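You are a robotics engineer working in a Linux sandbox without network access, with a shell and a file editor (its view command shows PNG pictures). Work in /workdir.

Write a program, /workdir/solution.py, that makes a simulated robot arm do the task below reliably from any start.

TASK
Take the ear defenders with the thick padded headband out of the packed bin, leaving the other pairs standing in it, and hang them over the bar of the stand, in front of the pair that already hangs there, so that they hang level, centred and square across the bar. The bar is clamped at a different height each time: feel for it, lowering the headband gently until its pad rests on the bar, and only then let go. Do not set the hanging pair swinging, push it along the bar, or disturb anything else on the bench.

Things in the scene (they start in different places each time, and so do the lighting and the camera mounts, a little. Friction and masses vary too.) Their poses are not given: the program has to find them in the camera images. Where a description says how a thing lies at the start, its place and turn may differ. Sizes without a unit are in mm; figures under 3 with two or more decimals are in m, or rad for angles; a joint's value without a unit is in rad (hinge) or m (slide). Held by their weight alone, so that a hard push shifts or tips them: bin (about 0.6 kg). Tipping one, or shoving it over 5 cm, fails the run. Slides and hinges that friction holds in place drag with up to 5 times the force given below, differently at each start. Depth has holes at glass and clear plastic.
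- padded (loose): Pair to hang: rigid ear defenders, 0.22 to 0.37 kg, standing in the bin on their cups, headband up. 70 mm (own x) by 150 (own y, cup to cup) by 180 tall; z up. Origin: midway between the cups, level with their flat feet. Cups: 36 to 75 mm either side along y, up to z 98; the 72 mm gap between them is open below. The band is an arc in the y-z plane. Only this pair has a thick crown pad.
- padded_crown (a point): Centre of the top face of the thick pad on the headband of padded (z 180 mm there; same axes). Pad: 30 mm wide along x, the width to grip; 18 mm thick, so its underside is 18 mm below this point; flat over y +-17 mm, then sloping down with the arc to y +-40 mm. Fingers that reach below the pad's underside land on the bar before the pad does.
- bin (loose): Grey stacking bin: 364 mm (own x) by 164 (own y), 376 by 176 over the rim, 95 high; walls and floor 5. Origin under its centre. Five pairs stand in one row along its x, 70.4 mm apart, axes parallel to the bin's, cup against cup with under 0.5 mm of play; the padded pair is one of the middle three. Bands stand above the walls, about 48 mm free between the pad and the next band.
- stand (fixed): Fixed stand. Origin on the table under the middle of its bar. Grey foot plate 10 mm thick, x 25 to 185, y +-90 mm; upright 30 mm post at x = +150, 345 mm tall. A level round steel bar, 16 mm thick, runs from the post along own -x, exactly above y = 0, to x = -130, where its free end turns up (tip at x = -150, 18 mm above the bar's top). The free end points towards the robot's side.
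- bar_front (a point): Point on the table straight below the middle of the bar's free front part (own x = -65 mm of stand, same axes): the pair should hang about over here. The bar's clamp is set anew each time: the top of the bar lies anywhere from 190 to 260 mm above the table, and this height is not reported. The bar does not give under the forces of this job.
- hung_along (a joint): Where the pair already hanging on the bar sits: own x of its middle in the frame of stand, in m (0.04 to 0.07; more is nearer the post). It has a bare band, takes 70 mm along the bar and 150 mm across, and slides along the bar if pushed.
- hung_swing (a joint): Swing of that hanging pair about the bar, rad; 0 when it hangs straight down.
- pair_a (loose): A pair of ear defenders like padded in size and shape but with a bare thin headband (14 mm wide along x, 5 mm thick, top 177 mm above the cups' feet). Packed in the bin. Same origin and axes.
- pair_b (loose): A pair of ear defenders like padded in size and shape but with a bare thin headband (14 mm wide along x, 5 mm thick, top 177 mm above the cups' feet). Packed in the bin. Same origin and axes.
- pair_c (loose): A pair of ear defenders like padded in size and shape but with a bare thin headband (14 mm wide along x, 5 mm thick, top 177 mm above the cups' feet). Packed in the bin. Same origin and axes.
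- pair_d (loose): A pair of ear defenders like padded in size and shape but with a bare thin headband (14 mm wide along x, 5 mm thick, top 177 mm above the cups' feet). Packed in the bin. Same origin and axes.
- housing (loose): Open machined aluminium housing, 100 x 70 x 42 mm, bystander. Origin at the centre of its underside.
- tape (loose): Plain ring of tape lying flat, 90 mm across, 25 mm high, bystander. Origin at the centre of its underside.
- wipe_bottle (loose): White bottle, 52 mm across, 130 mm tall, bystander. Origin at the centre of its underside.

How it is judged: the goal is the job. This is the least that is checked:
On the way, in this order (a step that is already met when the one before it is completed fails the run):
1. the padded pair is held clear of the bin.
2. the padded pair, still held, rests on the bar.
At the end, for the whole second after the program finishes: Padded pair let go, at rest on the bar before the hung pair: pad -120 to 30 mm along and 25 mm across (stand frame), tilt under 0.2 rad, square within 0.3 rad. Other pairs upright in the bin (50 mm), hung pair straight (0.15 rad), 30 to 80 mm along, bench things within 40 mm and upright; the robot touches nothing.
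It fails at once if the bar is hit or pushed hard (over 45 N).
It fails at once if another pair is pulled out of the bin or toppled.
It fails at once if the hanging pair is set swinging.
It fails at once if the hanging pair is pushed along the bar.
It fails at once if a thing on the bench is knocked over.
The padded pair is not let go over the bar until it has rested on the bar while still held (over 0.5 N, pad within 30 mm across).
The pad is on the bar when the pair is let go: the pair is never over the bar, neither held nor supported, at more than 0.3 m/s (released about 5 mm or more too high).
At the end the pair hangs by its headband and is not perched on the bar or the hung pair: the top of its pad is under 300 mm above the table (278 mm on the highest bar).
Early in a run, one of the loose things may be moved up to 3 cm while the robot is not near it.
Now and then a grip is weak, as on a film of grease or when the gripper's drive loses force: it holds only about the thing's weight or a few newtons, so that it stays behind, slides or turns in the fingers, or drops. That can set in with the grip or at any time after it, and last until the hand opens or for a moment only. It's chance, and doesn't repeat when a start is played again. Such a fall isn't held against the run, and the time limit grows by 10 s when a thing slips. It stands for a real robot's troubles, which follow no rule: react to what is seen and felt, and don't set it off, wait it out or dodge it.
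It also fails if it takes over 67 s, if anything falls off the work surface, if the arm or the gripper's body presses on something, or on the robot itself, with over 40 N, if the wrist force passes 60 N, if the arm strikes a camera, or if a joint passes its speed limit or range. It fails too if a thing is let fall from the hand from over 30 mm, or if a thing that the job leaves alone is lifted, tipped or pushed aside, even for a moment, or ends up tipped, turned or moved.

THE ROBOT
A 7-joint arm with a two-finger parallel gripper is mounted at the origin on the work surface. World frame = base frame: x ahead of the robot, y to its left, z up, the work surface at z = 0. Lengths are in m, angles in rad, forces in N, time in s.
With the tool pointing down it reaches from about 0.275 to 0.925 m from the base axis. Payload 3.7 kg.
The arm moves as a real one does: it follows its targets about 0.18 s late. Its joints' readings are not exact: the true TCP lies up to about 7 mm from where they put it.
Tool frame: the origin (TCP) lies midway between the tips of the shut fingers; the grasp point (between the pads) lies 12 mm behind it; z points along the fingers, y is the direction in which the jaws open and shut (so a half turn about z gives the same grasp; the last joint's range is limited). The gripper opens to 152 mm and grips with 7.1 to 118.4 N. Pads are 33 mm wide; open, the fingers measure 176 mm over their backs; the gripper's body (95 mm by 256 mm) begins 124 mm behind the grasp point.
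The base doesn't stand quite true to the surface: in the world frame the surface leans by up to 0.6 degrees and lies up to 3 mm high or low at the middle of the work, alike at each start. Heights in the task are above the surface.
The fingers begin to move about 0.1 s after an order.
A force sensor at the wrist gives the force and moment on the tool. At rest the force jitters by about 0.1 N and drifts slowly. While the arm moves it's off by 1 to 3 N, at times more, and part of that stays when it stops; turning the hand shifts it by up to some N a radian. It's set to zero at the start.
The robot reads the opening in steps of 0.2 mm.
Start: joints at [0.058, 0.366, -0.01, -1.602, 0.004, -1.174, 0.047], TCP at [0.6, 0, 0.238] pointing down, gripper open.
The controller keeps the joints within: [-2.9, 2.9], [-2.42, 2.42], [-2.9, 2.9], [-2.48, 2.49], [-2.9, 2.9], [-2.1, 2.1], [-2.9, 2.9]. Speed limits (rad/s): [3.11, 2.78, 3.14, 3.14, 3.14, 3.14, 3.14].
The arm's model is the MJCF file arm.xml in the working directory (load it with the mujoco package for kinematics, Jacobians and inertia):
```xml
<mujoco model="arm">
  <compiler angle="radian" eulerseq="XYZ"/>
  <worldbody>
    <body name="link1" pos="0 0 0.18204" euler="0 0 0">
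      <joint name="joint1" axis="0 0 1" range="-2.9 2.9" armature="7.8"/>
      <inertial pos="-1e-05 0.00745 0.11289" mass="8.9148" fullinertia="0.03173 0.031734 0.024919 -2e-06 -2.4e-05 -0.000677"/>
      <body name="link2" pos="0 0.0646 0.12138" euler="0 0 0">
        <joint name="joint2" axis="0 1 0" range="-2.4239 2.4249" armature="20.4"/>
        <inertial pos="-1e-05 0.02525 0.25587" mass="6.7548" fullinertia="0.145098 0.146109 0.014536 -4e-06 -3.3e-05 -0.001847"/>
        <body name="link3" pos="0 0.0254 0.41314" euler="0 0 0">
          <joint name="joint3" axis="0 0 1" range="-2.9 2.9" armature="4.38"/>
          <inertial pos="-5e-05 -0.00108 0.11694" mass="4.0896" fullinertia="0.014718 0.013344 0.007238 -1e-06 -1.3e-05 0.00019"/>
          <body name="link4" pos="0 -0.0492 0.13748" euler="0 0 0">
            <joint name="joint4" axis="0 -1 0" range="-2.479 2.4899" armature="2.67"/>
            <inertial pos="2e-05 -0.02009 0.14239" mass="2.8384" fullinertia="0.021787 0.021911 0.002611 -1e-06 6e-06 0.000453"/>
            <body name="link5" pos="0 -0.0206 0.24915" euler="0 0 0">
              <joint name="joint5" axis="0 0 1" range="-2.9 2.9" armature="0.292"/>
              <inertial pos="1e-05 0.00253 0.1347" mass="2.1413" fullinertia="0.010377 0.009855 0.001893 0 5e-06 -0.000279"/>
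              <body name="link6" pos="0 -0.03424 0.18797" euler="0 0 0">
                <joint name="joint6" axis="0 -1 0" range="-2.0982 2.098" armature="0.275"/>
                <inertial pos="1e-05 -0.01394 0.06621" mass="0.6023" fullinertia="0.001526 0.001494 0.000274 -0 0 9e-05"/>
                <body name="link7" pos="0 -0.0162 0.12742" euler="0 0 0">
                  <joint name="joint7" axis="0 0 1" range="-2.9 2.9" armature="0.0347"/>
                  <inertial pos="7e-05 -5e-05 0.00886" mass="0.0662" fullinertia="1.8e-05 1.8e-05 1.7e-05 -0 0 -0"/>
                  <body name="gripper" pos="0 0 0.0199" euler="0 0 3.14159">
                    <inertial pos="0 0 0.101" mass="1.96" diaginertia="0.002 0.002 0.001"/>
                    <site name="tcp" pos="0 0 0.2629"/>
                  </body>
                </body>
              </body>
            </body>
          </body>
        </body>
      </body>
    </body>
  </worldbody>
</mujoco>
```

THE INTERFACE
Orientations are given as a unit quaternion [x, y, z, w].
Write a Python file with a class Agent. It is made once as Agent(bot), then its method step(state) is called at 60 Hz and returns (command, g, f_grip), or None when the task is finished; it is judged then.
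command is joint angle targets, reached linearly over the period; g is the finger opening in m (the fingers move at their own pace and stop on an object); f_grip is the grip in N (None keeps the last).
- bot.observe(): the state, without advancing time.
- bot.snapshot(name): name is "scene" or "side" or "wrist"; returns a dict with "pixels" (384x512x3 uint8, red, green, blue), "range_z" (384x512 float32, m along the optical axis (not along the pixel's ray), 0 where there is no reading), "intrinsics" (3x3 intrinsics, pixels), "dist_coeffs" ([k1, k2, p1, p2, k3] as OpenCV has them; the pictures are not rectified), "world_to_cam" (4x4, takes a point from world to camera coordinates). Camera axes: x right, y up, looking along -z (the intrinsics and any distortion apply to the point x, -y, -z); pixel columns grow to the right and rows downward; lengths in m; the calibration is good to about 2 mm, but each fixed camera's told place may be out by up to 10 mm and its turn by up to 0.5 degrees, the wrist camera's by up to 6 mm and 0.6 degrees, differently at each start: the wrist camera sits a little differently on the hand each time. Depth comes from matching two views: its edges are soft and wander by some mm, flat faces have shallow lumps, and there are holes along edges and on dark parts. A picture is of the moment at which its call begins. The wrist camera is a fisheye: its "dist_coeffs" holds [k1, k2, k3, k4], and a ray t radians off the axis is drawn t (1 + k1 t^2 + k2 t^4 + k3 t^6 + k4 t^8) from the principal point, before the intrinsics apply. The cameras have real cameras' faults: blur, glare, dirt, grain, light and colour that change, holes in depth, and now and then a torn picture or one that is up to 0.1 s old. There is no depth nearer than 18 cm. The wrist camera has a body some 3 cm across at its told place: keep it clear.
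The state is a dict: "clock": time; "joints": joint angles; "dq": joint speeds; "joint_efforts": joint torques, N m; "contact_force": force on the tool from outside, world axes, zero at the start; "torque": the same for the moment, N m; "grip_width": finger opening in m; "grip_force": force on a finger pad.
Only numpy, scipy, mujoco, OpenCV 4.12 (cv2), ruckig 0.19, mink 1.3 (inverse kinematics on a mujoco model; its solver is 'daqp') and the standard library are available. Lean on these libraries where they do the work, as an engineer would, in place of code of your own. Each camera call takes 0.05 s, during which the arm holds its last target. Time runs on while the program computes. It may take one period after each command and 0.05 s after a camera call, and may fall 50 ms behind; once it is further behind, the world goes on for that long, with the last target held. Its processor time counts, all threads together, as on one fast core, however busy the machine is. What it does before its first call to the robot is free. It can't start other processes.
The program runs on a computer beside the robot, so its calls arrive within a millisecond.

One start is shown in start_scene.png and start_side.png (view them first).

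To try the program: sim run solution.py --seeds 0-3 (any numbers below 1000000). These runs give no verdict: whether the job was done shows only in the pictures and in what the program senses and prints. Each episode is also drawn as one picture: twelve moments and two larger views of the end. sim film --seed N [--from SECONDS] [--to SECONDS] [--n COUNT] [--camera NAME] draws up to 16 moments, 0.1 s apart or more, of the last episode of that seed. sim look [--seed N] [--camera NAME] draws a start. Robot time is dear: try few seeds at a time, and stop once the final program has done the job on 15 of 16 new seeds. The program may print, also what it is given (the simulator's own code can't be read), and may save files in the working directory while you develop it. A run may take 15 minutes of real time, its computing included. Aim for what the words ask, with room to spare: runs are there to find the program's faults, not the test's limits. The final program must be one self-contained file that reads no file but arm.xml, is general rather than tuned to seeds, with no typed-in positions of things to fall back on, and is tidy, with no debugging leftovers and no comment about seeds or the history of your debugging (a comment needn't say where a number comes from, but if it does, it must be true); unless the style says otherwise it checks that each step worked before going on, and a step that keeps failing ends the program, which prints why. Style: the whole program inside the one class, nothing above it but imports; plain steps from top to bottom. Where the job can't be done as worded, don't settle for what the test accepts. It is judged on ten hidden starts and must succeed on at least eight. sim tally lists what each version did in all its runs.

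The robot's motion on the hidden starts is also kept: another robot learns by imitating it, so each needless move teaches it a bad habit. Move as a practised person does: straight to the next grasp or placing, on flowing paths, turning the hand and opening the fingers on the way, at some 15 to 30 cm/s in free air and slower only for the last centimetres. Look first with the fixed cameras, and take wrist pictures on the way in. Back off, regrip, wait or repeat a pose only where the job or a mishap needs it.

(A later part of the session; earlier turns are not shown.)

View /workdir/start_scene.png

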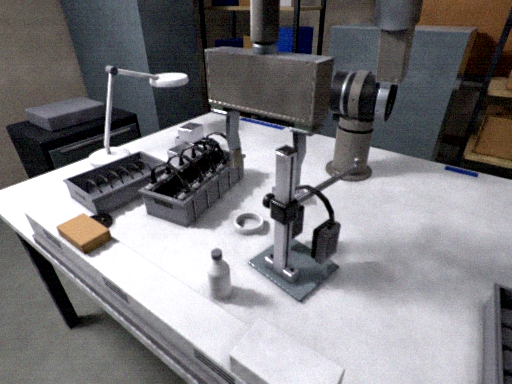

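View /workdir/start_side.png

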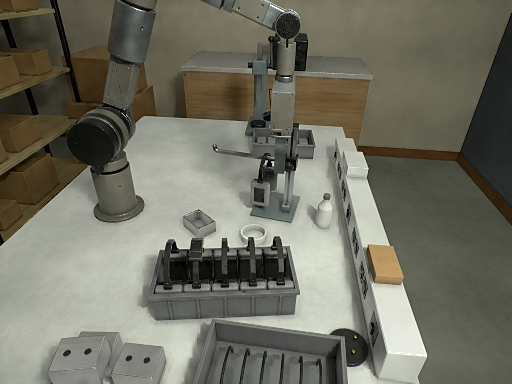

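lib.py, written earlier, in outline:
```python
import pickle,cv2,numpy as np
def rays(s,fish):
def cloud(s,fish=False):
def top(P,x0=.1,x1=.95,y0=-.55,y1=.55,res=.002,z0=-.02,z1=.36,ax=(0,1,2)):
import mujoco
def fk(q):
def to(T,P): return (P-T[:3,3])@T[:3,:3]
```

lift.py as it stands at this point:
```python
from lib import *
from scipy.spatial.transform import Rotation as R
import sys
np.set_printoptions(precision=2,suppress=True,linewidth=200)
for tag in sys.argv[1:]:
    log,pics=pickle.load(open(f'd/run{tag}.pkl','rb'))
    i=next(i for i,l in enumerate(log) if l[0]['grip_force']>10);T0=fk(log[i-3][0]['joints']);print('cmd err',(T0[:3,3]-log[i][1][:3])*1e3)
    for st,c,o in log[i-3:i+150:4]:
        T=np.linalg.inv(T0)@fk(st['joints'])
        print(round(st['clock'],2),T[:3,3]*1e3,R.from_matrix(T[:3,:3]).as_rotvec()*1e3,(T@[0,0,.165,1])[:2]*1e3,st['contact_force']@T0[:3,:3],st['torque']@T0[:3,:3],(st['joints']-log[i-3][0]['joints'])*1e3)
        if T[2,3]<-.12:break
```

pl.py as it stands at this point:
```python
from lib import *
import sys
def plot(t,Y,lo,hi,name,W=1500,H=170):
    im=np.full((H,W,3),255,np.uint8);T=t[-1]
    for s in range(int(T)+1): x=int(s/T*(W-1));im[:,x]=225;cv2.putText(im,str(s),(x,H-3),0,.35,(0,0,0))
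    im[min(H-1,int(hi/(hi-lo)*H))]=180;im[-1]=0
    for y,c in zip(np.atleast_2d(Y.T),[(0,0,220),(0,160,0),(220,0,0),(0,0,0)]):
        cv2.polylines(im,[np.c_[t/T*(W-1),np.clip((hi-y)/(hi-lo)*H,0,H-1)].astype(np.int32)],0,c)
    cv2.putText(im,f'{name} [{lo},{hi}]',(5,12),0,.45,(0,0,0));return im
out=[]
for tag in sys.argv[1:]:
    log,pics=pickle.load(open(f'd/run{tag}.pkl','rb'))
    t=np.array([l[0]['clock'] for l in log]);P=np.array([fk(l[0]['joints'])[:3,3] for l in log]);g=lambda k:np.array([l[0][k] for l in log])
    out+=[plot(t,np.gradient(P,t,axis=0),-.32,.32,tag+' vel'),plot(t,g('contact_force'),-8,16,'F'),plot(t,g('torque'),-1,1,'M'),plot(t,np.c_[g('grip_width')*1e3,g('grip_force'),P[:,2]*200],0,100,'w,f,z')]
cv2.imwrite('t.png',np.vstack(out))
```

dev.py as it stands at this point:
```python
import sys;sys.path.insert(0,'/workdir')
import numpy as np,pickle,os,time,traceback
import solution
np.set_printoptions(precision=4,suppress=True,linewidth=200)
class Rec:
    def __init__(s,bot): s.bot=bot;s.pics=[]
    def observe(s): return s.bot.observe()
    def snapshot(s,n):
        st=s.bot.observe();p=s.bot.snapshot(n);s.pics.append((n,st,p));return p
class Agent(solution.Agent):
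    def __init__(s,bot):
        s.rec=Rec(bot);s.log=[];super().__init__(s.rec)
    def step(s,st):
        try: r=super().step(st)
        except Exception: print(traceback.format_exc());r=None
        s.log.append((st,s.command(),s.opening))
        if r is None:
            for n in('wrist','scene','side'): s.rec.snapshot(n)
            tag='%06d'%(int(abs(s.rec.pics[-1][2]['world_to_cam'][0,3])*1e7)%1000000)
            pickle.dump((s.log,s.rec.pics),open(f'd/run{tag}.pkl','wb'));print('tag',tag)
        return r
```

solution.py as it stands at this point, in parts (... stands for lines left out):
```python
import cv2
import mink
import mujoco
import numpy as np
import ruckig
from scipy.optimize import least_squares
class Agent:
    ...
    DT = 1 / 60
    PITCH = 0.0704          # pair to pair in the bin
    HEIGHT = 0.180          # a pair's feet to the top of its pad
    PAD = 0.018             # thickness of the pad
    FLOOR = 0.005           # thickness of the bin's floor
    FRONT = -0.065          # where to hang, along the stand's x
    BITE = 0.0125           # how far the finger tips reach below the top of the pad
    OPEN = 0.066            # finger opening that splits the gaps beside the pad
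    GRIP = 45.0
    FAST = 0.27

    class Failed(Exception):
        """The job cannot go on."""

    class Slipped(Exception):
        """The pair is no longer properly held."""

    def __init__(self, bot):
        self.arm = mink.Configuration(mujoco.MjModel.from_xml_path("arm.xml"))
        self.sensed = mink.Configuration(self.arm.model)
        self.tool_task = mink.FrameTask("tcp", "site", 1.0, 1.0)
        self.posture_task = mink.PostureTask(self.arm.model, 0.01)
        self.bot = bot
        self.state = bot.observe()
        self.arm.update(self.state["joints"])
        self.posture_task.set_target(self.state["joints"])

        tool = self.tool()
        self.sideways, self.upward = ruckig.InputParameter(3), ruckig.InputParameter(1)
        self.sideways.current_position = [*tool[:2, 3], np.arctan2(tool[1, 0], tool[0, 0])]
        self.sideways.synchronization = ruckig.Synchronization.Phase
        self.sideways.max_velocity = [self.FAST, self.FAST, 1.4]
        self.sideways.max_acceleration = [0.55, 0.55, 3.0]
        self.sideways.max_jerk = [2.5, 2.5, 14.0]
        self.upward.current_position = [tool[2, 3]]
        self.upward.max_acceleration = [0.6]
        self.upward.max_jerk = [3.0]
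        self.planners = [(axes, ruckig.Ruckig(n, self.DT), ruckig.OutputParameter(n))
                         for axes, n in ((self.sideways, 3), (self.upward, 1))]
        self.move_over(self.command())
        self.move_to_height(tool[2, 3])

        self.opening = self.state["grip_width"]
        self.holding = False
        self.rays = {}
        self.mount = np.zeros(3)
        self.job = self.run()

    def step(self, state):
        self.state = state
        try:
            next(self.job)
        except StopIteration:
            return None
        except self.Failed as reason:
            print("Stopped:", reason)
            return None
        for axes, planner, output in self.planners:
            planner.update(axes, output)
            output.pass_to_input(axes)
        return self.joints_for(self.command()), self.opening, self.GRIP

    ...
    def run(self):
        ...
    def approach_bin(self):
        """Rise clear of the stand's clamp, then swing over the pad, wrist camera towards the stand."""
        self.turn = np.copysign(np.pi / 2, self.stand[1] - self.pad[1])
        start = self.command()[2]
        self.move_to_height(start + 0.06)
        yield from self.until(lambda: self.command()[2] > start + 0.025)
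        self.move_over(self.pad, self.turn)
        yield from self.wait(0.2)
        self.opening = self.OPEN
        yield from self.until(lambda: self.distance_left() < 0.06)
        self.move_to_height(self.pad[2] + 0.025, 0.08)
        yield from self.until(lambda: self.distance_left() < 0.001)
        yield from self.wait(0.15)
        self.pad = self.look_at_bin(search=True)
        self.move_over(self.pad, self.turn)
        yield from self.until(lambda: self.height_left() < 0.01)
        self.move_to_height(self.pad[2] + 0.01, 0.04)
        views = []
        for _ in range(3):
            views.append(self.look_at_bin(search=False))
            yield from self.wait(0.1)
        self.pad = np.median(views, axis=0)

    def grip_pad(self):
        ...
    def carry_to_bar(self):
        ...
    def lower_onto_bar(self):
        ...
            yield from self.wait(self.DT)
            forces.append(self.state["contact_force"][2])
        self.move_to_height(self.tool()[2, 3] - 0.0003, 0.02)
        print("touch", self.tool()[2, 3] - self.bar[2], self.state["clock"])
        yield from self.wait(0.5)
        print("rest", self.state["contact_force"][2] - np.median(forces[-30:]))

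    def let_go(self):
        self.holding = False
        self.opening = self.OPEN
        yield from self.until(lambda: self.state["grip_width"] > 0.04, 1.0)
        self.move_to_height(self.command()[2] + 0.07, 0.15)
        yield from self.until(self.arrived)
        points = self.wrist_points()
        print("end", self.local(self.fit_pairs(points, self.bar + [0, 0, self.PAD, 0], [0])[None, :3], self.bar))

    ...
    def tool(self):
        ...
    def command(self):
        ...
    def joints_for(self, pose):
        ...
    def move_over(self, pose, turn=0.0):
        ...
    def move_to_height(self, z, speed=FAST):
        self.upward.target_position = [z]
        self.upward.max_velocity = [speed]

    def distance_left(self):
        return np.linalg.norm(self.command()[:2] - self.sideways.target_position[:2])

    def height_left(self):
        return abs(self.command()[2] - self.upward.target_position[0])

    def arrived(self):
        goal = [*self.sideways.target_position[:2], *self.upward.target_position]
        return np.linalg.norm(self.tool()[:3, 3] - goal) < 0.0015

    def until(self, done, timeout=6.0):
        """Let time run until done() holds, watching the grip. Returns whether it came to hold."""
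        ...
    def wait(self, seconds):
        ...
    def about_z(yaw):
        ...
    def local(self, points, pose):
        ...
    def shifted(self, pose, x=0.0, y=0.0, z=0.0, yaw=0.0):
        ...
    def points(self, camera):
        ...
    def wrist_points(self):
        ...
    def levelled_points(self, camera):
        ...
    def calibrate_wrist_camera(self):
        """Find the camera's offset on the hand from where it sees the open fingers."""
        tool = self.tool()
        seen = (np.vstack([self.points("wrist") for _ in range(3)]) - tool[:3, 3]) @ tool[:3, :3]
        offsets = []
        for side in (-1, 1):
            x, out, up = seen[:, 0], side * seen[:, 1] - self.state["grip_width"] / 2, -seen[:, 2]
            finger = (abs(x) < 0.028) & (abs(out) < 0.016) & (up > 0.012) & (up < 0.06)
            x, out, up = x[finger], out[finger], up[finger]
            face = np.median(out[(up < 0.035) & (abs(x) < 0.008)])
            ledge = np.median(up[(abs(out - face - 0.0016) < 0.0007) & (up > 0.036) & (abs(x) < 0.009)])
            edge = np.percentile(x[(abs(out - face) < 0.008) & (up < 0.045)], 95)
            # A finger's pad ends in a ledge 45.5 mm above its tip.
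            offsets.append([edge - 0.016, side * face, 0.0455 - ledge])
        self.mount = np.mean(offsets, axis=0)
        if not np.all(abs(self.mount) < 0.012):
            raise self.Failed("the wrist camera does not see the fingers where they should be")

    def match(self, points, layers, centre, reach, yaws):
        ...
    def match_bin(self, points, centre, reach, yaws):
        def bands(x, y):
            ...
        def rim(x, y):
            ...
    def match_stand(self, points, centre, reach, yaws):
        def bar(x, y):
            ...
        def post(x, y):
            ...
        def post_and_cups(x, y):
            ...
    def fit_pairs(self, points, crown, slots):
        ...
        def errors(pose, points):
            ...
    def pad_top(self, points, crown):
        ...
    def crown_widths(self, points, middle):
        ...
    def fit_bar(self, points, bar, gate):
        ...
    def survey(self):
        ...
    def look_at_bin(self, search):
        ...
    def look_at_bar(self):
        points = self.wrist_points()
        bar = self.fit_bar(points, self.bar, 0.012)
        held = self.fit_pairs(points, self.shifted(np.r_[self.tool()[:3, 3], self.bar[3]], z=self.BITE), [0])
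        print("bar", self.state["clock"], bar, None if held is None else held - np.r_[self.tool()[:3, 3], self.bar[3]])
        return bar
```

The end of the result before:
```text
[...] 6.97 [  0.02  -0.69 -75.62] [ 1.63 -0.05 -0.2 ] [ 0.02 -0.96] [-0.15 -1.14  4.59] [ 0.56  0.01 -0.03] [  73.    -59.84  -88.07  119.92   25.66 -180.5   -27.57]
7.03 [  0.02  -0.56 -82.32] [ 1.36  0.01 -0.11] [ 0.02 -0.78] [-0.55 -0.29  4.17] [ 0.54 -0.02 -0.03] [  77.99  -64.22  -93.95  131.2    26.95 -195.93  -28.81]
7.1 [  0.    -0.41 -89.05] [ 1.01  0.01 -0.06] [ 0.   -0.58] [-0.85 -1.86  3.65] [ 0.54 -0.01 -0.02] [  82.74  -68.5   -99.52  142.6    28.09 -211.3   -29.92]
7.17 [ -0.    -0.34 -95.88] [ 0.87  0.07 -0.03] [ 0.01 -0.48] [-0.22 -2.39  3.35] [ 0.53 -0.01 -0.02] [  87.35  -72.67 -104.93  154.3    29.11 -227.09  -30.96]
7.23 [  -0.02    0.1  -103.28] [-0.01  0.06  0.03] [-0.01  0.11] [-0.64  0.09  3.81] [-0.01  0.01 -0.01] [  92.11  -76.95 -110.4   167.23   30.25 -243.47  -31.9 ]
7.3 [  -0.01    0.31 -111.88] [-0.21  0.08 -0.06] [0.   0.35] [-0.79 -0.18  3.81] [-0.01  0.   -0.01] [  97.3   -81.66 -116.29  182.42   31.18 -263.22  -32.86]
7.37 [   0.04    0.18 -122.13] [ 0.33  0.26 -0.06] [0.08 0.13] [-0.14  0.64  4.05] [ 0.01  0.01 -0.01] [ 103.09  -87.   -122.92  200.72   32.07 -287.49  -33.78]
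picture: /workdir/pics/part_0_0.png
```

```bash
cd /workdir; cat > jt.py <<'E'
from lib import *
import sys,solution
sys.argv=sys.argv[:1]+sys.argv[1:]
exec(open('pl.py').read().split('out=[]')[0])
out=[]
for tag in sys.argv[1:]:
    log,pics=pickle.load(open(f'd/run{tag}.pkl','rb'))
    class B:
        def observe(s): return log[0][0]
    a=solution.Agent(B());C=np.array([l[3] if len(l)>3 else a.joints_for(l[1]) for l in log])
    t=np.array([l[0]['clock'] for l in log]);Q=np.array([l[0]['joints'] for l in log])
    for j in range(7):
        ds=np.arange(.1,.3,.005);f=lambda d:np.interp(t-d,t+1/60,C[:,j])
        d=ds[np.argmin([np.abs(f(d)-Q[:,j]).mean() for d in ds])];print(j,round(d,3),end='; ')
        c=f(.18);out.append(plot(t,np.c_[(c-Q[:,j])*1e3,np.gradient(c,t)*30],-20,20,f'j{j+1} err mrad, vel*30',H=120))
cv2.imwrite('t.png',np.vstack(out))
E
python jt.py 466966 305219
```

View /workdir/t.png

View /workdir/pics/part_0_0.png

```text
0 0.185; 1 0.18; 2 0.19; 3 0.19; 4 0.205; 5 0.18; 6 0.175; 0 0.18; 1 0.18; 2 0.21; 3 0.18; 4 0.285; 5 0.175; 6 0.18;
```

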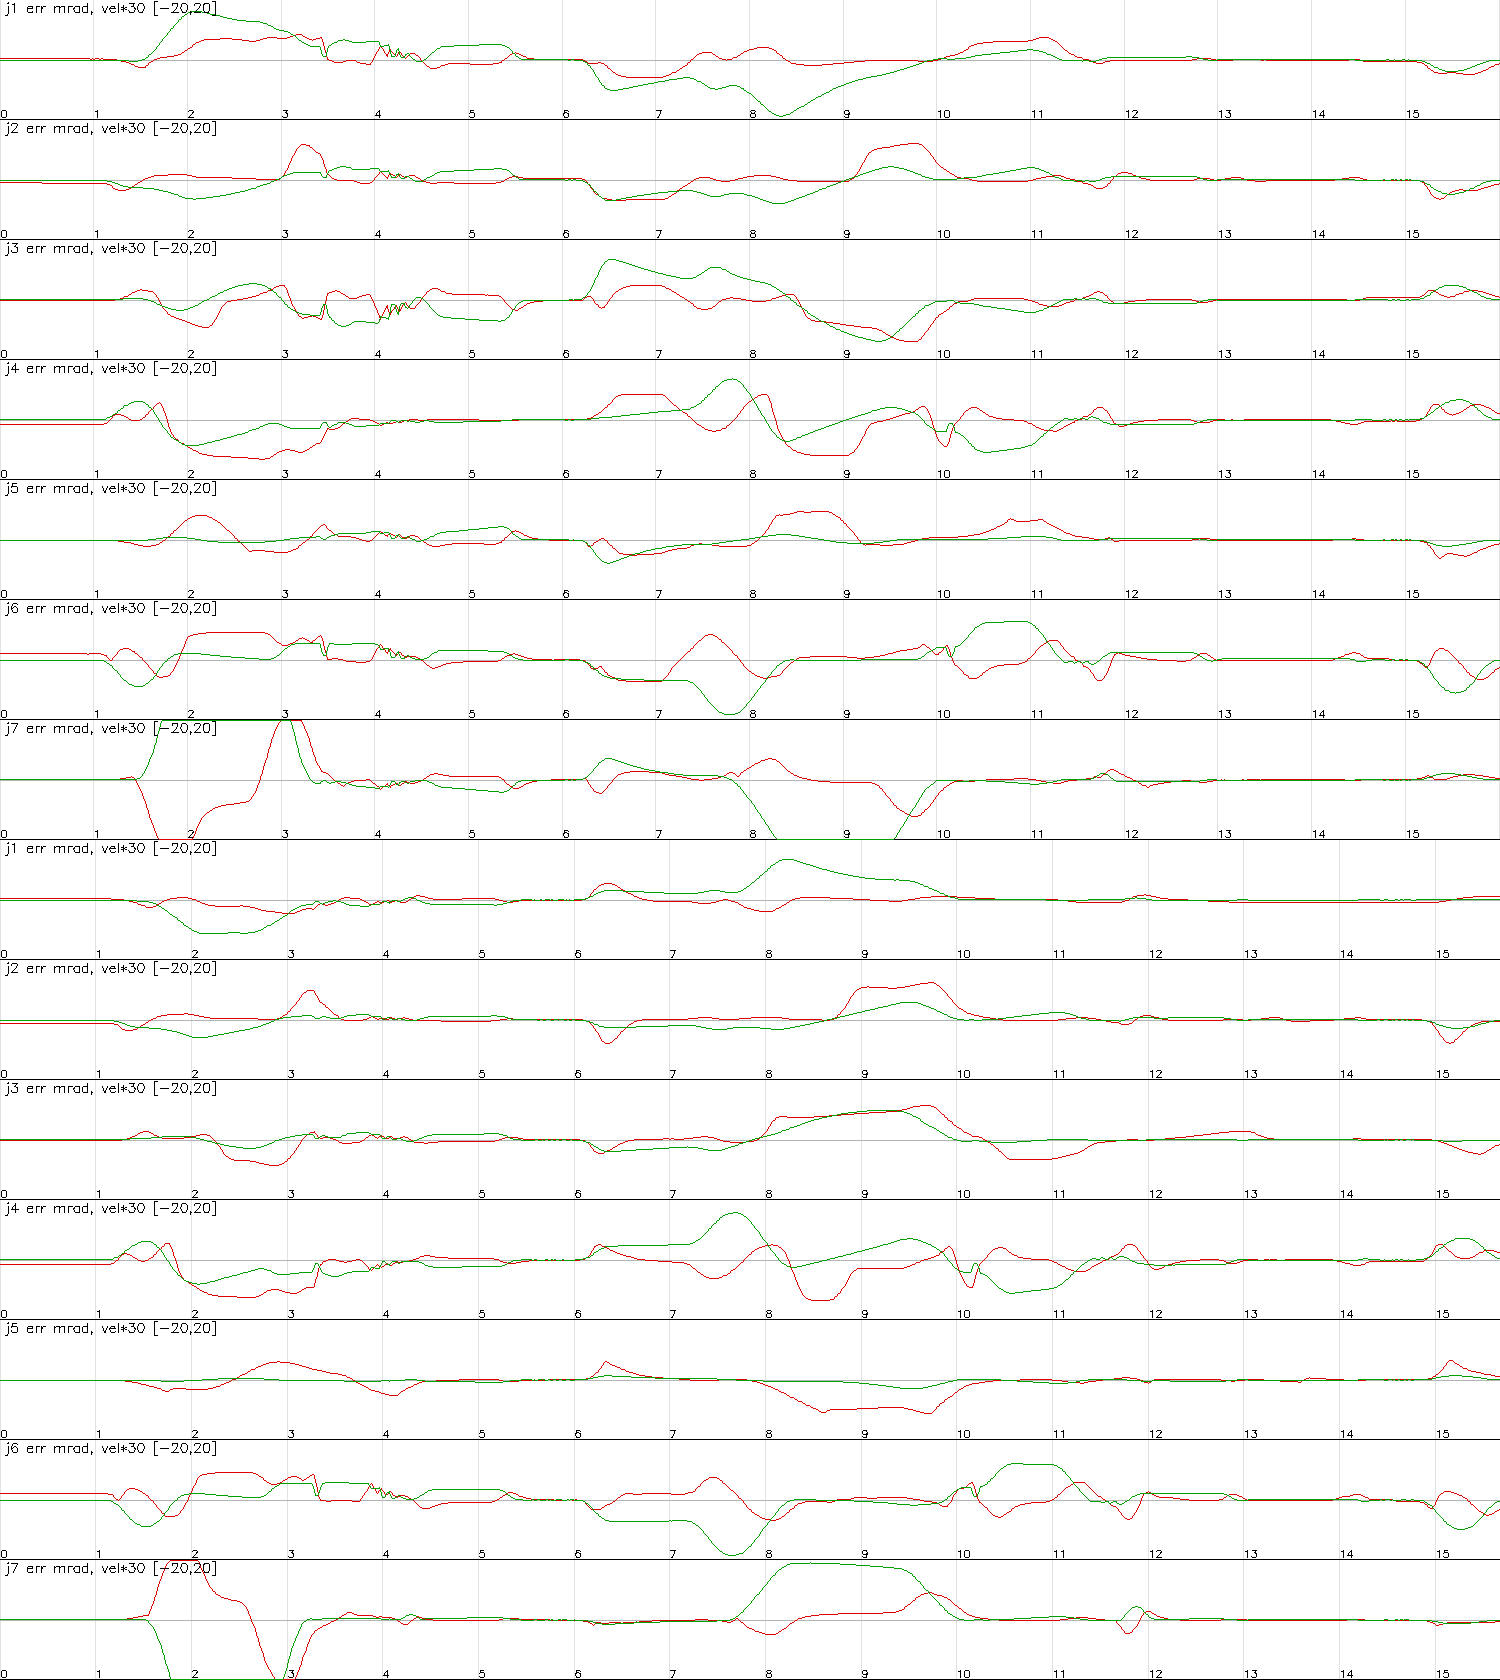

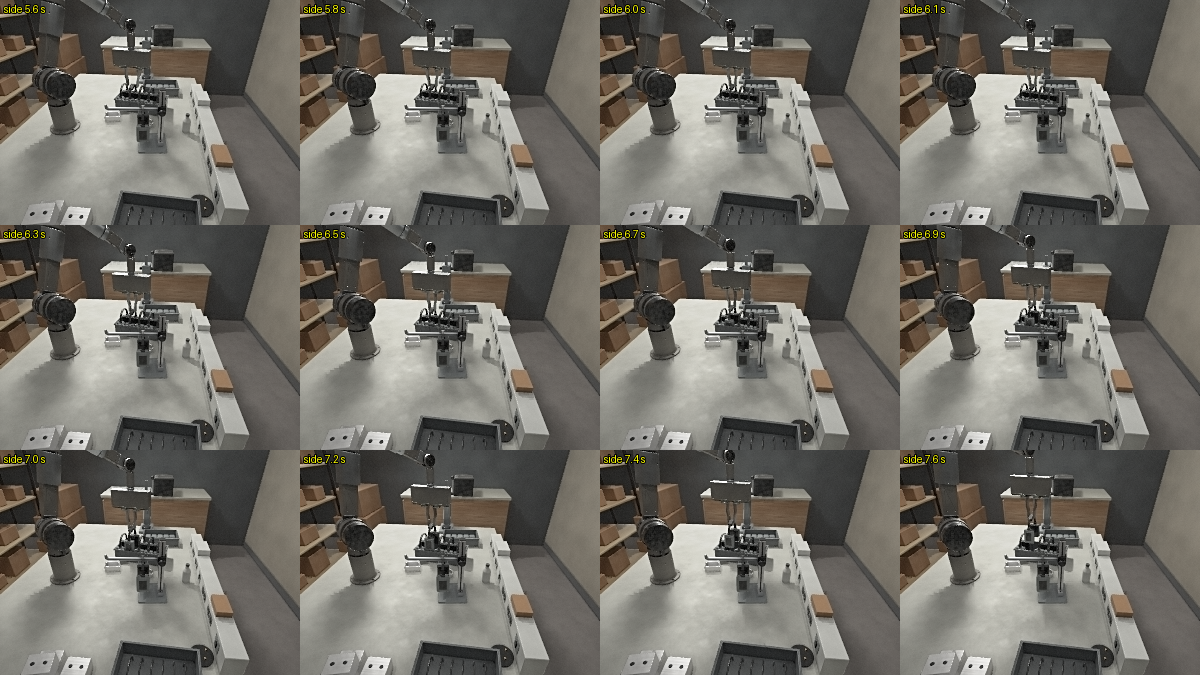

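```bash
cd /workdir; python - <<'E'
s=open('solution.py').read()
s=s.replace('mink.PostureTask(self.arm.model, 0.01)','mink.PostureTask(self.arm.model, [0, 0, 0.5, 0, 0, 0, 0])')
s=s.replace('''        self.mount = np.zeros(3)
''','''        self.mount = np.zeros(3)
        self.nudge = np.zeros(7)
''')
s=s.replace('''        return self.joints_for(self.command()), self.opening, self.GRIP
''','''        joints = self.joints_for(self.command()) + self.nudge
        self.nudge *= np.exp(-self.DT / 0.2)
        return joints, self.opening, self.GRIP
''')
a=s.index('        yield from self.until(lambda: self.distance_left() < 0.06)');b=s.index('    def let_go')
s=s[:a]+'''        yield from self.until(lambda: self.distance_left() < 0.07)
        self.move_to_height(self.pad[2] + 0.025, 0.09)
        yield from self.until(lambda: self.distance_left() < 0.001)
        yield from self.wait(0.12)
        self.pad = self.look_at_bin(search=True)
        self.move_over(self.pad, self.turn)
        yield from self.until(lambda: self.distance_left() < 0.01)
        self.move_to_height(self.pad[2] + 0.008, 0.08)
        views = []
        for height in (0.055, 0.035, 0.018):
            yield from self.wait(0.1)
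            yield from self.until(lambda: self.command()[2] < self.pad[2] + height)
            views.append(self.look_at_bin(search=False))
        self.pad = np.median(views, axis=0)

    def grip_pad(self):
        self.move_over(self.pad, self.turn)
        self.move_to_height(self.pad[2] - self.BITE, 0.05)
        yield from self.until(self.arrived)
        self.opening = 0.0
        yield from self.until(lambda: self.state["grip_force"] > 0.7 * self.GRIP, 1.2)
        if abs(self.state["grip_width"] - 0.030) > 0.004:
            raise self.Failed("no pad")
        self.holding = True

    def carry_to_bar(self):
        hang = self.HEIGHT - self.BITE
        start = self.command()[2]
        top = self.bar[2] + hang + 0.04
        self.move_to_height(top, 0.05)
        before = self.arm.q.copy()
        self.nudge = self.STICKING * np.sign(self.joints_for(self.command() + [0, 0, 0.002, 0]) - before)
        yield from self.until(lambda: self.command()[2] > start + 0.015)
        self.move_to_height(top, 0.1)
        yield from self.until(lambda: self.command()[2] > start + 0.095)
        self.move_to_height(top)
        yield from self.until(lambda: self.command()[2] > start + 0.165)
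        self.move_over(self.bar, self.turn)
        yield from self.until(lambda: self.distance_left() < 0.012)

    def lower_onto_bar(self):
        self.move_to_height(self.command()[2] - 0.03, 0.08)
        yield from self.wait(0.3)
        self.bar, below = self.look_at_bar()
        self.move_over(self.bar, self.turn)
        views, heights, forces = [], [0.06, 0.035, 0.018], []
        while True:
            gap = self.command()[2] - below - self.bar[2]
            if gap < -0.012:
                raise self.Failed("no bar")
            self.move_to_height(self.bar[2] - 0.02, np.clip(2.8 * (gap - 0.003), 0.004, 0.2))
            if heights and gap < heights[0]:
                heights.pop(0)
                views.append(np.r_[self.look_at_bar()])
                if len(views) != 2:
                    *bar, below = np.median(views, axis=0)
                    self.bar = np.array(bar)
                    self.move_over(self.bar, self.turn)
            yield from self.wait(self.DT)
            forces.append(self.state["contact_force"][2])
            if len(forces) > 8 and forces[-1] - np.median(forces[-30:]) > (2.0 if gap < 0.008 else 6.0):
                break
        self.move_to_height(self.tool()[2, 3] - 0.0002, 0.02)
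        print("touch", self.tool()[2, 3] - self.bar[2], below, self.state["clock"])
        yield from self.wait(0.4)
        print("rest", self.state["contact_force"][2] - np.median(forces[-30:]))

'''+s[b:]
s=s.replace('''        return bar
''','''        return bar, self.PAD + 0.001 - (held[2] - self.tool()[2, 3])
''')
s=s.replace('''    FAST = 0.27
''','''    FAST = 0.27
    STICKING = np.array([0, 0.009, 0, 0.009, 0, 0.007, 0])
''').replace('0.0455 - ledge','0.0457 - ledge')
open('solution.py','w').write(s)
E
sed -i 's/s.log.append((st,s.command(),s.opening))/s.log.append((st,s.command(),s.opening,s.arm.q.copy()))/' dev.py
sim run dev.py --seeds 0-3
```

```text
seed 0: ran (17.1 s, 0.87 s of it while the program computed)
  peaks (forces smoothed over 0.04 s; joint_speed as a share of its limit): {'wrist_N': 7.37, 'joint_speed': 0.63}
  printed:
    survey [-0.0028  0.002  -0.002 ] 1265.0999 461.89996 [[0.025  0.0118 0.0119]
     [0.0201 0.     0.    ]] -1 [ 0.3952  0.3073  0.185  -0.1745] [ 0.3952 -0.1308  0.2369  0.1047]
    widths [0.0258 0.011  0.0129]
    bin 3.5667 [ 0.3989  0.3078  0.1809 -0.1892] [ 0.0004 -0.0009] 259
    bin 3.95 [ 0.3979  0.3079  0.1811 -0.1862] [ 0.0002 -0.001 ] 324
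    bin 4.25 [ 0.3978  0.3076  0.1811 -0.186 ] [-0.     -0.0011] 397
    bin 4.5167 [ 0.3974  0.3075  0.1812 -0.1871] [ 0.0003 -0.0009] 435
    bar 9.8167 [ 0.3953 -0.132   0.2327  0.1059] [ 0.0037 -0.0003  0.0137 -0.0816]
    bar 10.6667 [ 0.3953 -0.1316  0.2326  0.0977] [ 0.0037 -0.0005  0.0136 -0.0824]
    bar 10.85 [ 0.3953 -0.1317  0.2323  0.0941] [ 0.0039 -0.0005  0.0136 -0.0764]
    bar 11.1167 [ 0.3955 -0.1337  0.2324  0.111 ] [ 0.0038 -0.0004  0.0137 -0.0766]
    touch 0.005181732815391582 0.005405051599509197 13.9
    rest 9.689401065941281
    end [[0.0009 0.0016 0.019 ]]
    tag 466966
seed 1: ran (16.84 s, 0.81 s of it while the program computed)
  peaks (forces smoothed over 0.04 s; joint_speed as a share of its limit): {'wrist_N': 6.48, 'joint_speed': 0.61}
  printed:
    survey [-0.0024 -0.0041 -0.0002] 1396.8999 425.8 [[0.0232 0.0189 0.0159]
     [0.0256 0.0063 0.0073]] -1 [ 0.4202 -0.3171  0.185   0.1745] [ 0.4443  0.1908  0.2258 -0.0238]
    widths [0.0276 0.0088 0.0113]
    bin 3.5083 [ 0.4156 -0.3131  0.1781  0.1733] [ 0.0002 -0.0008] 259
    bin 3.925 [ 0.4153 -0.3131  0.1785  0.1788] [ 0.0007 -0.0006] 282
    bin 4.225 [ 0.4154 -0.3128  0.1785  0.1766] [ 0.0007 -0.0006] 342
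    bin 4.4917 [ 0.4152 -0.3127  0.1788  0.1773] [ 0.0004 -0.0007] 423
    bar 10.0417 [ 0.4443  0.1921  0.2187 -0.035 ] [-0.0033  0.0015  0.0135 -0.0772]
    bar 10.8917 [ 0.4443  0.191   0.2194 -0.0321] [-0.0039  0.0013  0.0137 -0.0967]
    bar 11.0917 [ 0.4443  0.1924  0.2197 -0.0438] [-0.0041  0.0015  0.0136 -0.1092]
    bar 11.625 [ 0.4443  0.1924  0.2199 -0.0405] [-0.0037  0.0013  0.014  -0.0916]
    touch 0.006441127881016084 0.005285495418996183 13.675
    rest 9.300334302720074
    end [[ 0.0008 -0.0016  0.0197]]
    tag 442139
seed 2: ran (16.53 s, 0.62 s of it while the program computed)
  peaks (forces smoothed over 0.04 s; joint_speed as a share of its limit): {'wrist_N': 6.88, 'joint_speed': 0.6}
  printed:
    survey [-0.0034  0.002  -0.0003] 1328.2999 502.89996 [[0.0149 0.0272 0.0145]
     [0.     0.0221 0.    ]] 0 [ 0.4945  0.3251  0.185  -0.1745] [ 0.4452 -0.0955  0.1985 -0.1803]
    widths [0.0111 0.026  0.0112]
    bin 3.3167 [ 0.4951  0.319   0.181  -0.159 ] [-0.0004 -0.001 ] 267
    bin 3.6833 [ 0.4947  0.319   0.1809 -0.1604] [-0.0005 -0.0008] 348
    bin 3.9833 [ 0.4944  0.3185  0.1806 -0.1596] [-0.0006 -0.001 ] 355
    bin 4.25 [ 0.4947  0.3188  0.1808 -0.1606] [-0.0001 -0.0011] 434
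    bar 9.4833 [ 0.4439 -0.1026  0.197  -0.1741] [ 0.0033 -0.0014  0.0131 -0.0953]
    bar 10.3167 [ 0.4438 -0.1029  0.1974 -0.1826] [ 0.0036 -0.0014  0.0132 -0.1032]
    bar 10.5 [ 0.4438 -0.1027  0.1976 -0.1808] [ 0.0034 -0.0017  0.0132 -0.0871]
    bar 10.75 [ 0.4437 -0.1035  0.1973 -0.1786] [ 0.0033 -0.0015  0.0131 -0.0853]
    touch 0.0063427873344943375 0.005841819882157633 13.35
    rest 9.989415788634485
    end [[0.0004 0.0008 0.02  ]]
    tag 623700
seed 3: ran (16.27 s, 0.53 s of it while the program computed)
  peaks (forces smoothed over 0.04 s; joint_speed as a share of its limit): {'wrist_N': 4.6, 'joint_speed': 0.59}
  printed:
    survey [ 0.0002  0.0002 -0.0016] 1527.0 418.3 [[0.     0.0127 0.028 ]
     [0.0069 0.0084 0.0208]] 1 [ 0.5249 -0.3099  0.185   0.    ] [ 0.3993  0.1495  0.2145 -0.1245]
    widths [0.0117 0.0119 0.0273]
    bin 3.1417 [ 0.5212 -0.3067  0.1785  0.0281] [ 0.0001 -0.0007] 273
    bin 3.5417 [ 0.5213 -0.3067  0.1789  0.0316] [ 0.     -0.0011] 328
    bin 3.8417 [ 0.5213 -0.3063  0.1789  0.0296] [ 0.0007 -0.0011] 404
    bin 4.1083 [ 0.5214 -0.306   0.1788  0.0331] [ 0.0002 -0.0012] 434
    bar 9.475 [ 0.3988  0.1461  0.2088 -0.1395] [-0.0038  0.0024  0.0127 -0.1007]
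    bar 10.325 [ 0.3989  0.1466  0.2095 -0.1402] [-0.0038  0.0021  0.0128 -0.0964]
    bar 10.525 [ 0.3991  0.1478  0.2097 -0.1427] [-0.0035  0.0023  0.0127 -0.0906]
    bar 11.075 [ 0.399   0.1472  0.2104 -0.1448] [-0.0033  0.002   0.0127 -0.0784]
    touch 0.007846915554197587 0.006277038512268445 13.075
    rest 6.941920120825715
    end [[ 0.0005 -0.0018  0.0204]]
    tag 383792
seed 0 drawn, picture: /workdir/pics/film_16_0.png
seed 1 drawn, picture: /workdir/pics/film_16_1.png
seed 2 drawn, picture: /workdir/pics/film_16_2.png
seed 3 drawn, picture: /workdir/pics/film_16_3.png
4 run
```

```bash
cd /workdir; python lift.py 466966 442139 623700 383792 | cut -c1-125 | awk 'NR%2==1'; python pl.py 442139 623700; cp t.png u.png; python jt.py 466966 383792
```

View /workdir/u.png

```text
cmd err [0.13 0.01 0.15]
0 0.18; 1 0.175; 2 0.295; 3 0.185; 4 0.295; 5 0.175; 6 0.175; 0 0.185; 1 0.175; 2 0.1; 3 0.185; 4 0.295; 5 0.175; 6 0.175; 
Traceback (most recent call last):
  File "/workdir/lift.py", line 8, in <module>
    for st,c,o in log[i-3:i+150:4]:
        ^^^^^^
ValueError: too many values to unpack (expected 3)
```

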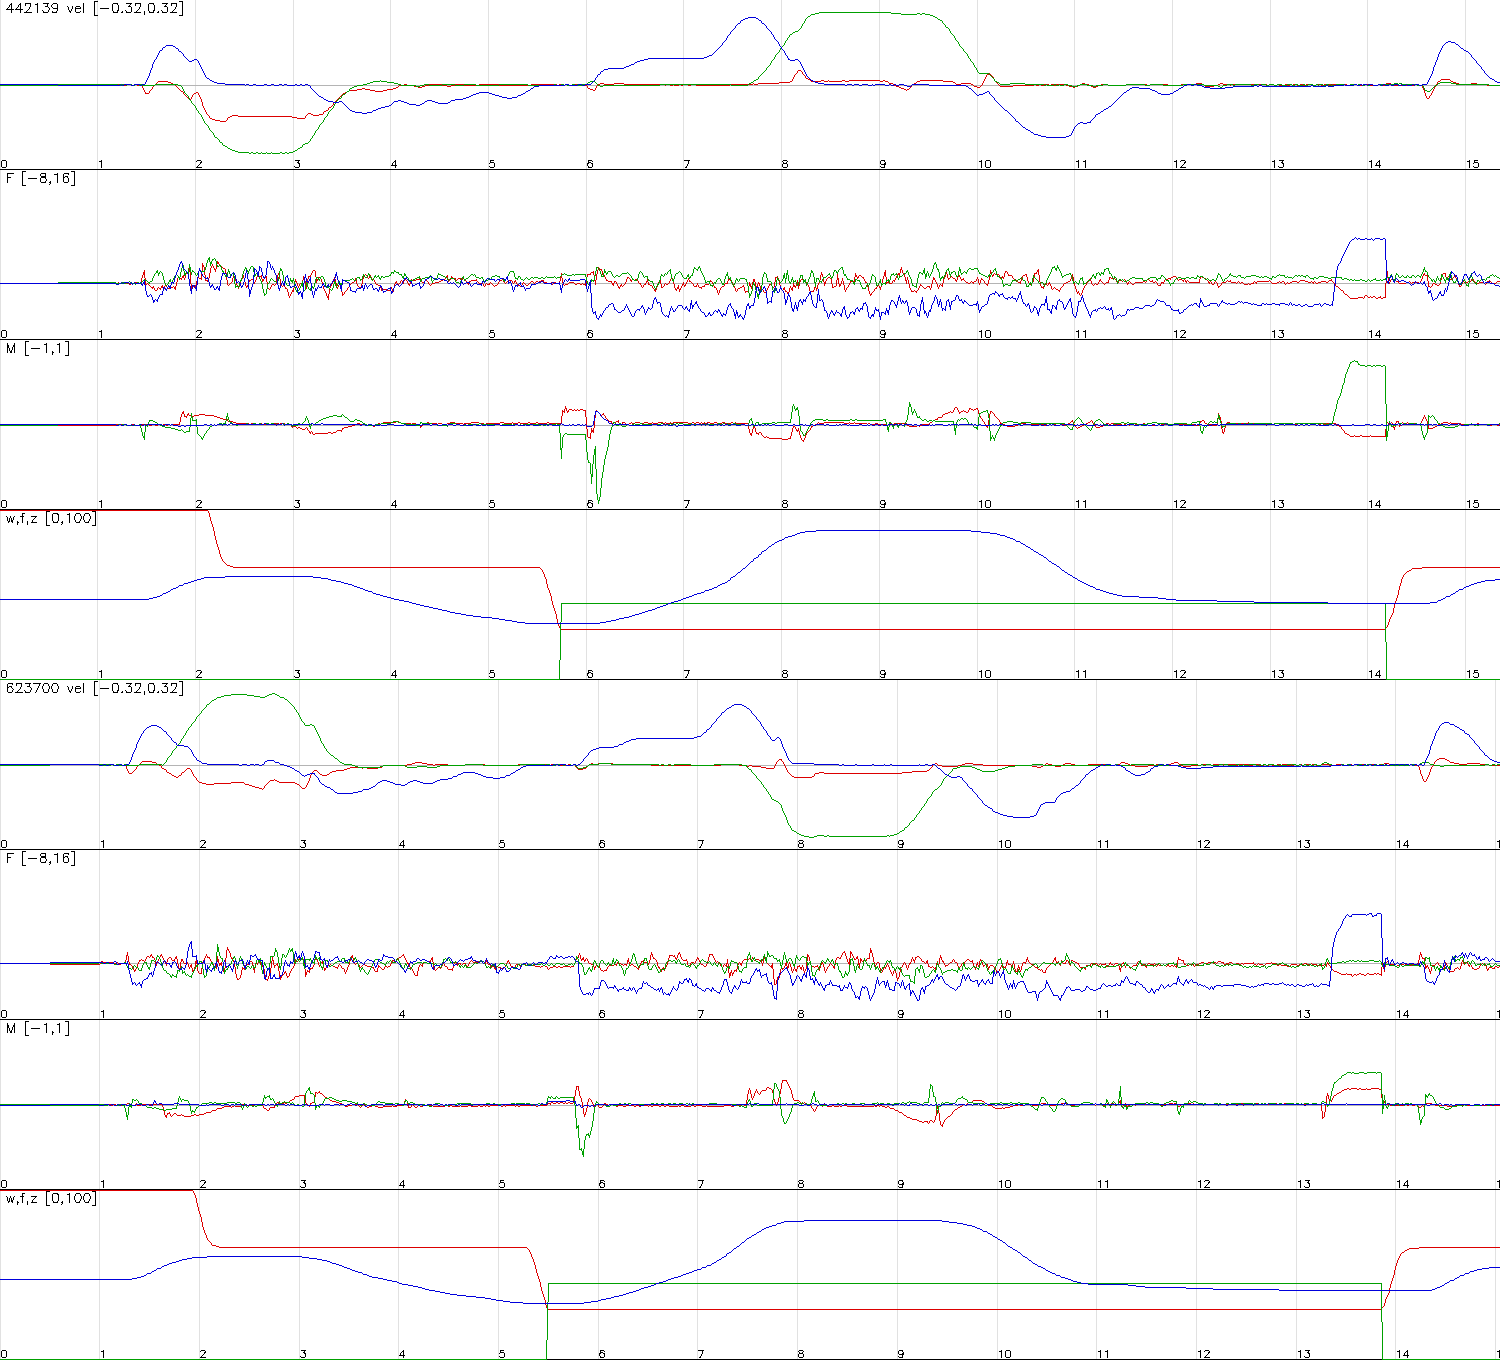

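```bash
cd /workdir; sed -i 's/for st,c,o in/for st,c,o,_ in/' lift.py; python - <<'E'
s=open('solution.py').read()
a=s.index('        self.move_to_height(self.pad[2] + 0.025, 0.09)');b=s.index('    def grip_pad')
s=s[:a]+'''        self.ease_down_to(self.pad[2] + 0.02)
        yield from self.until(lambda: self.distance_left() < 0.001)
        yield from self.wait(0.1)
        self.pad = self.look_at_bin(search=True)
        self.move_over(self.pad, self.turn)
        yield from self.until(lambda: self.distance_left() < 0.01)
        self.ease_down_to(self.pad[2] - self.BITE - 0.008)
        views = [self.pad]
        for height in (0.025, 0.008):
            yield from self.wait(0.1)
            yield from self.until(lambda: self.command()[2] < self.pad[2] + height)
            views.append(self.look_at_bin(search=False))
        self.pad = np.median(views, axis=0)

'''+s[b:]
s=s.replace("self.move_to_height(self.pad[2] - self.BITE, 0.05)","self.move_to_height(self.pad[2] - self.BITE, 0.08)")
s=s.replace('''        self.move_to_height(self.command()[2] - 0.03, 0.08)
''','''        self.ease_down_to(self.command()[2] - 0.04)
''')
s=s.replace("self.move_to_height(self.bar[2] - 0.02, np.clip(2.8 * (gap - 0.003), 0.004, 0.2))","self.ease_down_to(self.bar[2] + below + 0.002, creep=0.004)")
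s=s.replace('''        self.upward.target_position = [z]
        self.upward.max_velocity = [speed]
''','''        self.upward.control_interface = ruckig.ControlInterface.Position
        self.upward.target_position, self.upward.target_velocity = [z], [0.0]
        self.upward.max_velocity = [speed]

    def ease_down_to(self, z, creep=0.0):
        """Sink ever more slowly towards height z, and on past it at the creeping speed."""
        self.upward.control_interface = ruckig.ControlInterface.Velocity
        self.upward.target_position, self.creep = [z], creep
''')
s=s.replace('''        for axes, planner, output in self.planners:
''','''        if self.upward.control_interface == ruckig.ControlInterface.Velocity:
            above = self.command()[2] - self.upward.target_position[0]
            self.upward.target_velocity = [-np.clip(2.6 * above, self.creep, 0.2)]
        for axes, planner, output in self.planners:
''')
s=s.replace('''    def height_left(self):
        return abs(self.command()[2] - self.upward.target_position[0])

''','')
s=s.replace("self.upward.max_jerk = [3.0]","self.upward.max_jerk = [4.0]")
open('solution.py','w').write(s)
E
sim run dev.py --seeds 10-19 | grep -vE "^    (bin|  |widths)|printed|drawn" | cut -c1-170
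```

```text
seed 10: ran (15.02 s, 0.6 s of it while the program computed)
  peaks (forces smoothed over 0.04 s; joint_speed as a share of its limit): {'wrist_N': 5.66, 'joint_speed': 0.54}
    survey [-0.0027 -0.004   0.0029] 1250.9999 529.9 [[0.0111 0.0127 0.0289]
     [0.     0.     0.0156]] 1 [ 0.6238  0.2379  0.185  -0.1745] [ 0.4552 -0.2209  0.1969  0.1435]
    bar 8.6667 [ 0.4562 -0.2279  0.1926  0.1386] [ 0.0033 -0.0018  0.0135 -0.0983]
    bar 9.4667 [ 0.4561 -0.2271  0.1934  0.134 ] [ 0.0037 -0.0016  0.0135 -0.0949]
    bar 9.7 [ 0.4563 -0.2283  0.1933  0.1434] [ 0.0037 -0.0018  0.0135 -0.1064]
    bar 9.9667 [ 0.4562 -0.2281  0.1936  0.1398] [ 0.0035 -0.002   0.0135 -0.0935]
    touch 0.0057050532364414375 0.005464176452985674 11.8667
    rest 8.384419299862742
    end [[0.0004 0.0013 0.019 ]]
    tag 499793
seed 11: ran (14.75 s, 0.65 s of it while the program computed)
  peaks (forces smoothed over 0.04 s; joint_speed as a share of its limit): {'wrist_N': 5.38, 'joint_speed': 0.57}
    survey [-0.0043  0.0027  0.0001] 1297.7998 481.49997 [[0.014  0.0293 0.0129]
     [0.     0.023  0.    ]] 0 [ 0.5245  0.2701  0.185  -0.1745] [ 0.455  -0.1515  0.2185 -0.1439]
    bar 8.6333 [ 0.4554 -0.1488  0.2116 -0.1502] [ 0.0038 -0.002   0.013  -0.1105]
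    bar 9.45 [ 0.4554 -0.1488  0.2122 -0.1453] [ 0.004  -0.0022  0.0129 -0.1267]
    bar 9.65 [ 0.4553 -0.1494  0.2122 -0.1467] [ 0.0028 -0.002   0.013  -0.1039]
    bar 9.95 [ 0.4552 -0.1497  0.2125 -0.1407] [ 0.003  -0.0018  0.013  -0.0999]
    touch 0.007237497031387319 0.006029651636365579 11.6
    rest 8.73725968461293
    end [[-0.0002  0.001   0.0203]]
    tag 193491
seed 12: ran (15.02 s, 0.63 s of it while the program computed)
  peaks (forces smoothed over 0.04 s; joint_speed as a share of its limit): {'wrist_N': 5.32, 'joint_speed': 0.55}
    survey [ 0.0023 -0.0005 -0.0053] 1302.2 429.69995 [[0.0096 0.0098 0.0291]
     [0.0071 0.0089 0.0223]] 1 [ 0.5496 -0.316   0.185  -0.0873] [ 0.4248  0.2025  0.246  -0.1438]
    bar 8.9167 [ 0.4247  0.2021  0.2371 -0.1683] [-0.0036  0.0019  0.0133 -0.0813]
    bar 9.75 [ 0.4246  0.2014  0.2373 -0.1633] [-0.0035  0.0019  0.0132 -0.0894]
    bar 9.95 [ 0.4247  0.2021  0.2373 -0.1708] [-0.0035  0.0021  0.0133 -0.096 ]
    bar 10.25 [ 0.4247  0.2021  0.2373 -0.1695] [-0.0035  0.0016  0.0133 -0.0922]
    touch 0.007133969344088581 0.005733159039562379 11.8667
    rest 7.748935229907852
    end [[-0.0001 -0.0024  0.0203]]
    tag 417461
seed 13: ran (15.13 s, 0.65 s of it while the program computed)
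  peaks (forces smoothed over 0.04 s; joint_speed as a share of its limit): {'wrist_N': 5.78, 'joint_speed': 0.58}
    survey [ 0.0012  0.0042 -0.004 ] 1483.2999 438.59998 [[0.     0.0133 0.0306]
     [0.0072 0.0058 0.0211]] 1 [ 0.5546 -0.266   0.185  -0.0873] [ 0.4806  0.2122  0.2285 -0.1938]
    bar 8.6333 [ 0.4803  0.2107  0.2235 -0.191 ] [-0.0036  0.0012  0.0126 -0.0848]
    bar 9.45 [ 0.4803  0.2107  0.2231 -0.2015] [-0.0035  0.0013  0.0125 -0.0918]
    bar 9.65 [ 0.4805  0.2116  0.223  -0.2087] [-0.0034  0.0013  0.0125 -0.0804]
    bar 9.95 [ 0.4805  0.2116  0.2227 -0.2098] [-0.0036  0.0013  0.0126 -0.0887]
    touch 0.006178676706275504 0.0064851767118281715 12.0
    rest 8.318266558070782
    end [[ 0.0004 -0.0017  0.0193]]
    tag 411643
seed 14: ran (14.92 s, 0.65 s of it while the program computed)
  peaks (forces smoothed over 0.04 s; joint_speed as a share of its limit): {'wrist_N': 5.36, 'joint_speed': 0.58}
    survey [-0.0024  0.0014  0.0001] 1345.0 376.3 [[0.     0.0109 0.031 ]
     [0.0054 0.0038 0.023 ]] 1 [ 0.5138 -0.2827  0.185   0.1745] [0.4048 0.1535 0.2549 0.1155]
    bar 8.7833 [0.4049 0.1532 0.2481 0.0843] [-0.0035  0.0007  0.0137 -0.0813]
    bar 9.6 [0.405  0.152  0.2489 0.0874] [-0.0034  0.0006  0.0137 -0.0752]
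    bar 9.8 [0.4049 0.1531 0.249  0.0759] [-0.0035  0.0007  0.0137 -0.0855]
    bar 10.1 [0.4049 0.1531 0.2492 0.0746] [-0.0033  0.0006  0.0137 -0.0824]
    touch 0.006537397371323195 0.005343714093213197 11.75
    rest 7.961306358494605
    end [[ 0.0004 -0.0017  0.0202]]
    tag 405512
seed 15: ran (15.35 s, 0.67 s of it while the program computed)
  peaks (forces smoothed over 0.04 s; joint_speed as a share of its limit): {'wrist_N': 6.65, 'joint_speed': 0.6}
    survey [ 0.0002 -0.0053 -0.0044] 1258.7 495.49994 [[0.0241 0.0134 0.014 ]
     [0.0207 0.     0.    ]] -1 [ 0.4602  0.3473  0.185  -0.1745] [ 0.4443 -0.159   0.2061 -0.0707]
    bar 8.9667 [ 0.4443 -0.1598  0.2006 -0.054 ] [ 0.004  -0.002   0.0133 -0.1157]
    bar 9.7667 [ 0.4443 -0.16    0.2007 -0.0672] [ 0.0035 -0.002   0.0131 -0.0867]
    bar 10.0 [ 0.4442 -0.1613  0.2007 -0.059 ] [ 0.0038 -0.0019  0.0132 -0.0876]
    bar 10.3 [ 0.4441 -0.1617  0.2011 -0.0612] [ 0.0059 -0.0025  0.0131 -0.1307]
    touch 0.00611740025990451 0.005895659609310471 12.2
    rest 9.533290196475665
    end [[0.001  0.0013 0.0195]]
    tag 593065
seed 16: ran (7.93 s, 0.62 s of it while the program computed)
  peaks (forces smoothed over 0.04 s; joint_speed as a share of its limit): {'wrist_N': 7.72, 'joint_speed': 0.53}
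    survey [-0.0031 -0.0002 -0.0025] 1325.7 328.8 [[0.     0.0131 0.0292]
     [0.0053 0.0065 0.0233]] 1 [ 0.6299 -0.1949  0.185   0.    ] [ 0.5037  0.2771  0.1905 -0.0616]
    slip the fingers have closed on nothing 4.9833
    tag 205105
seed 17: ran (14.73 s, 0.58 s of it while the program computed)
  peaks (forces smoothed over 0.04 s; joint_speed as a share of its limit): {'wrist_N': 4.86, 'joint_speed': 0.58}
    survey [ 0.0037 -0.0002 -0.0039] 1347.6 496.09998 [[0.0256 0.0132 0.0146]
     [0.0201 0.     0.    ]] -1 [0.4391 0.2001 0.185  0.    ] [ 0.3995 -0.2537  0.2085  0.0673]
    bar 8.4667 [ 0.3994 -0.2518  0.2078  0.047 ] [ 0.0043 -0.      0.0132 -0.1326]
    bar 9.25 [ 0.3994 -0.2514  0.2072  0.0427] [ 0.0042 -0.0003  0.013  -0.115 ]
    bar 9.4667 [ 0.3994 -0.2517  0.2071  0.0419] [ 0.0041 -0.0004  0.013  -0.103 ]
    bar 9.75 [ 0.3994 -0.2525  0.2069  0.0547] [ 0.0038 -0.0006  0.0129 -0.1009]
    touch 0.006695662117939566 0.006040293868057527 11.55
    rest 6.261713378596046
    end [[0.0005 0.0014 0.0198]]
    tag 405894
seed 18: ran (14.72 s, 0.51 s of it while the program computed)
  peaks (forces smoothed over 0.04 s; joint_speed as a share of its limit): {'wrist_N': 6.83, 'joint_speed': 0.61}
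    survey [-0.003   0.0014 -0.0045] 1381.8 415.69995 [[0.0313 0.0137 0.0116]
     [0.026  0.007  0.0082]] -1 [ 0.4652 -0.2727  0.185  -0.1745] [0.4495 0.1827 0.2188 0.0576]
    bar 8.375 [0.4496 0.1807 0.2105 0.0231] [-0.0037  0.0005  0.0132 -0.0915]
    bar 9.1917 [0.4496 0.1788 0.2104 0.0291] [-0.0037  0.0004  0.0132 -0.0887]
    bar 9.425 [0.4496 0.1806 0.2105 0.0182] [-0.0038  0.0004  0.0133 -0.0945]
    bar 9.6917 [0.4496 0.1801 0.2104 0.0219] [-0.0036  0.0004  0.0131 -0.0849]
    touch 0.006275398141951022 0.005810161921609918 11.575
    rest 9.738334017380584
    end [[ 0.0003 -0.0013  0.0195]]
    tag 491972
seed 19: ran (14.84 s, 0.56 s of it while the program computed)
  peaks (forces smoothed over 0.04 s; joint_speed as a share of its limit): {'wrist_N': 7.0, 'joint_speed': 0.55}
    survey [-0.0002 -0.0028 -0.0005] 1447.8999 388.9 [[0.     0.0288 0.0129]
     [0.0088 0.026  0.0081]] 0 [ 0.4395 -0.3199  0.185  -0.1745] [0.3895 0.1527 0.229  0.0346]
    bar 8.6417 [0.3895 0.1518 0.2211 0.0108] [-0.0038 -0.0001  0.0132 -0.1029]
    bar 9.475 [0.3895 0.1512 0.2212 0.0056] [-0.0038 -0.0001  0.0132 -0.0879]
    bar 9.675 [ 0.3895  0.1519  0.2214 -0.0036] [-0.004  -0.0004  0.0133 -0.088 ]
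    bar 9.975 [0.3895 0.1513 0.2216 0.0028] [-0.0038 -0.0002  0.0132 -0.0904]
    touch 0.006736366334359367 0.005755159614132404 11.675
    rest 9.621076473480038
    end [[-0.0002 -0.001   0.0199]]
    tag 262662
10 run
```

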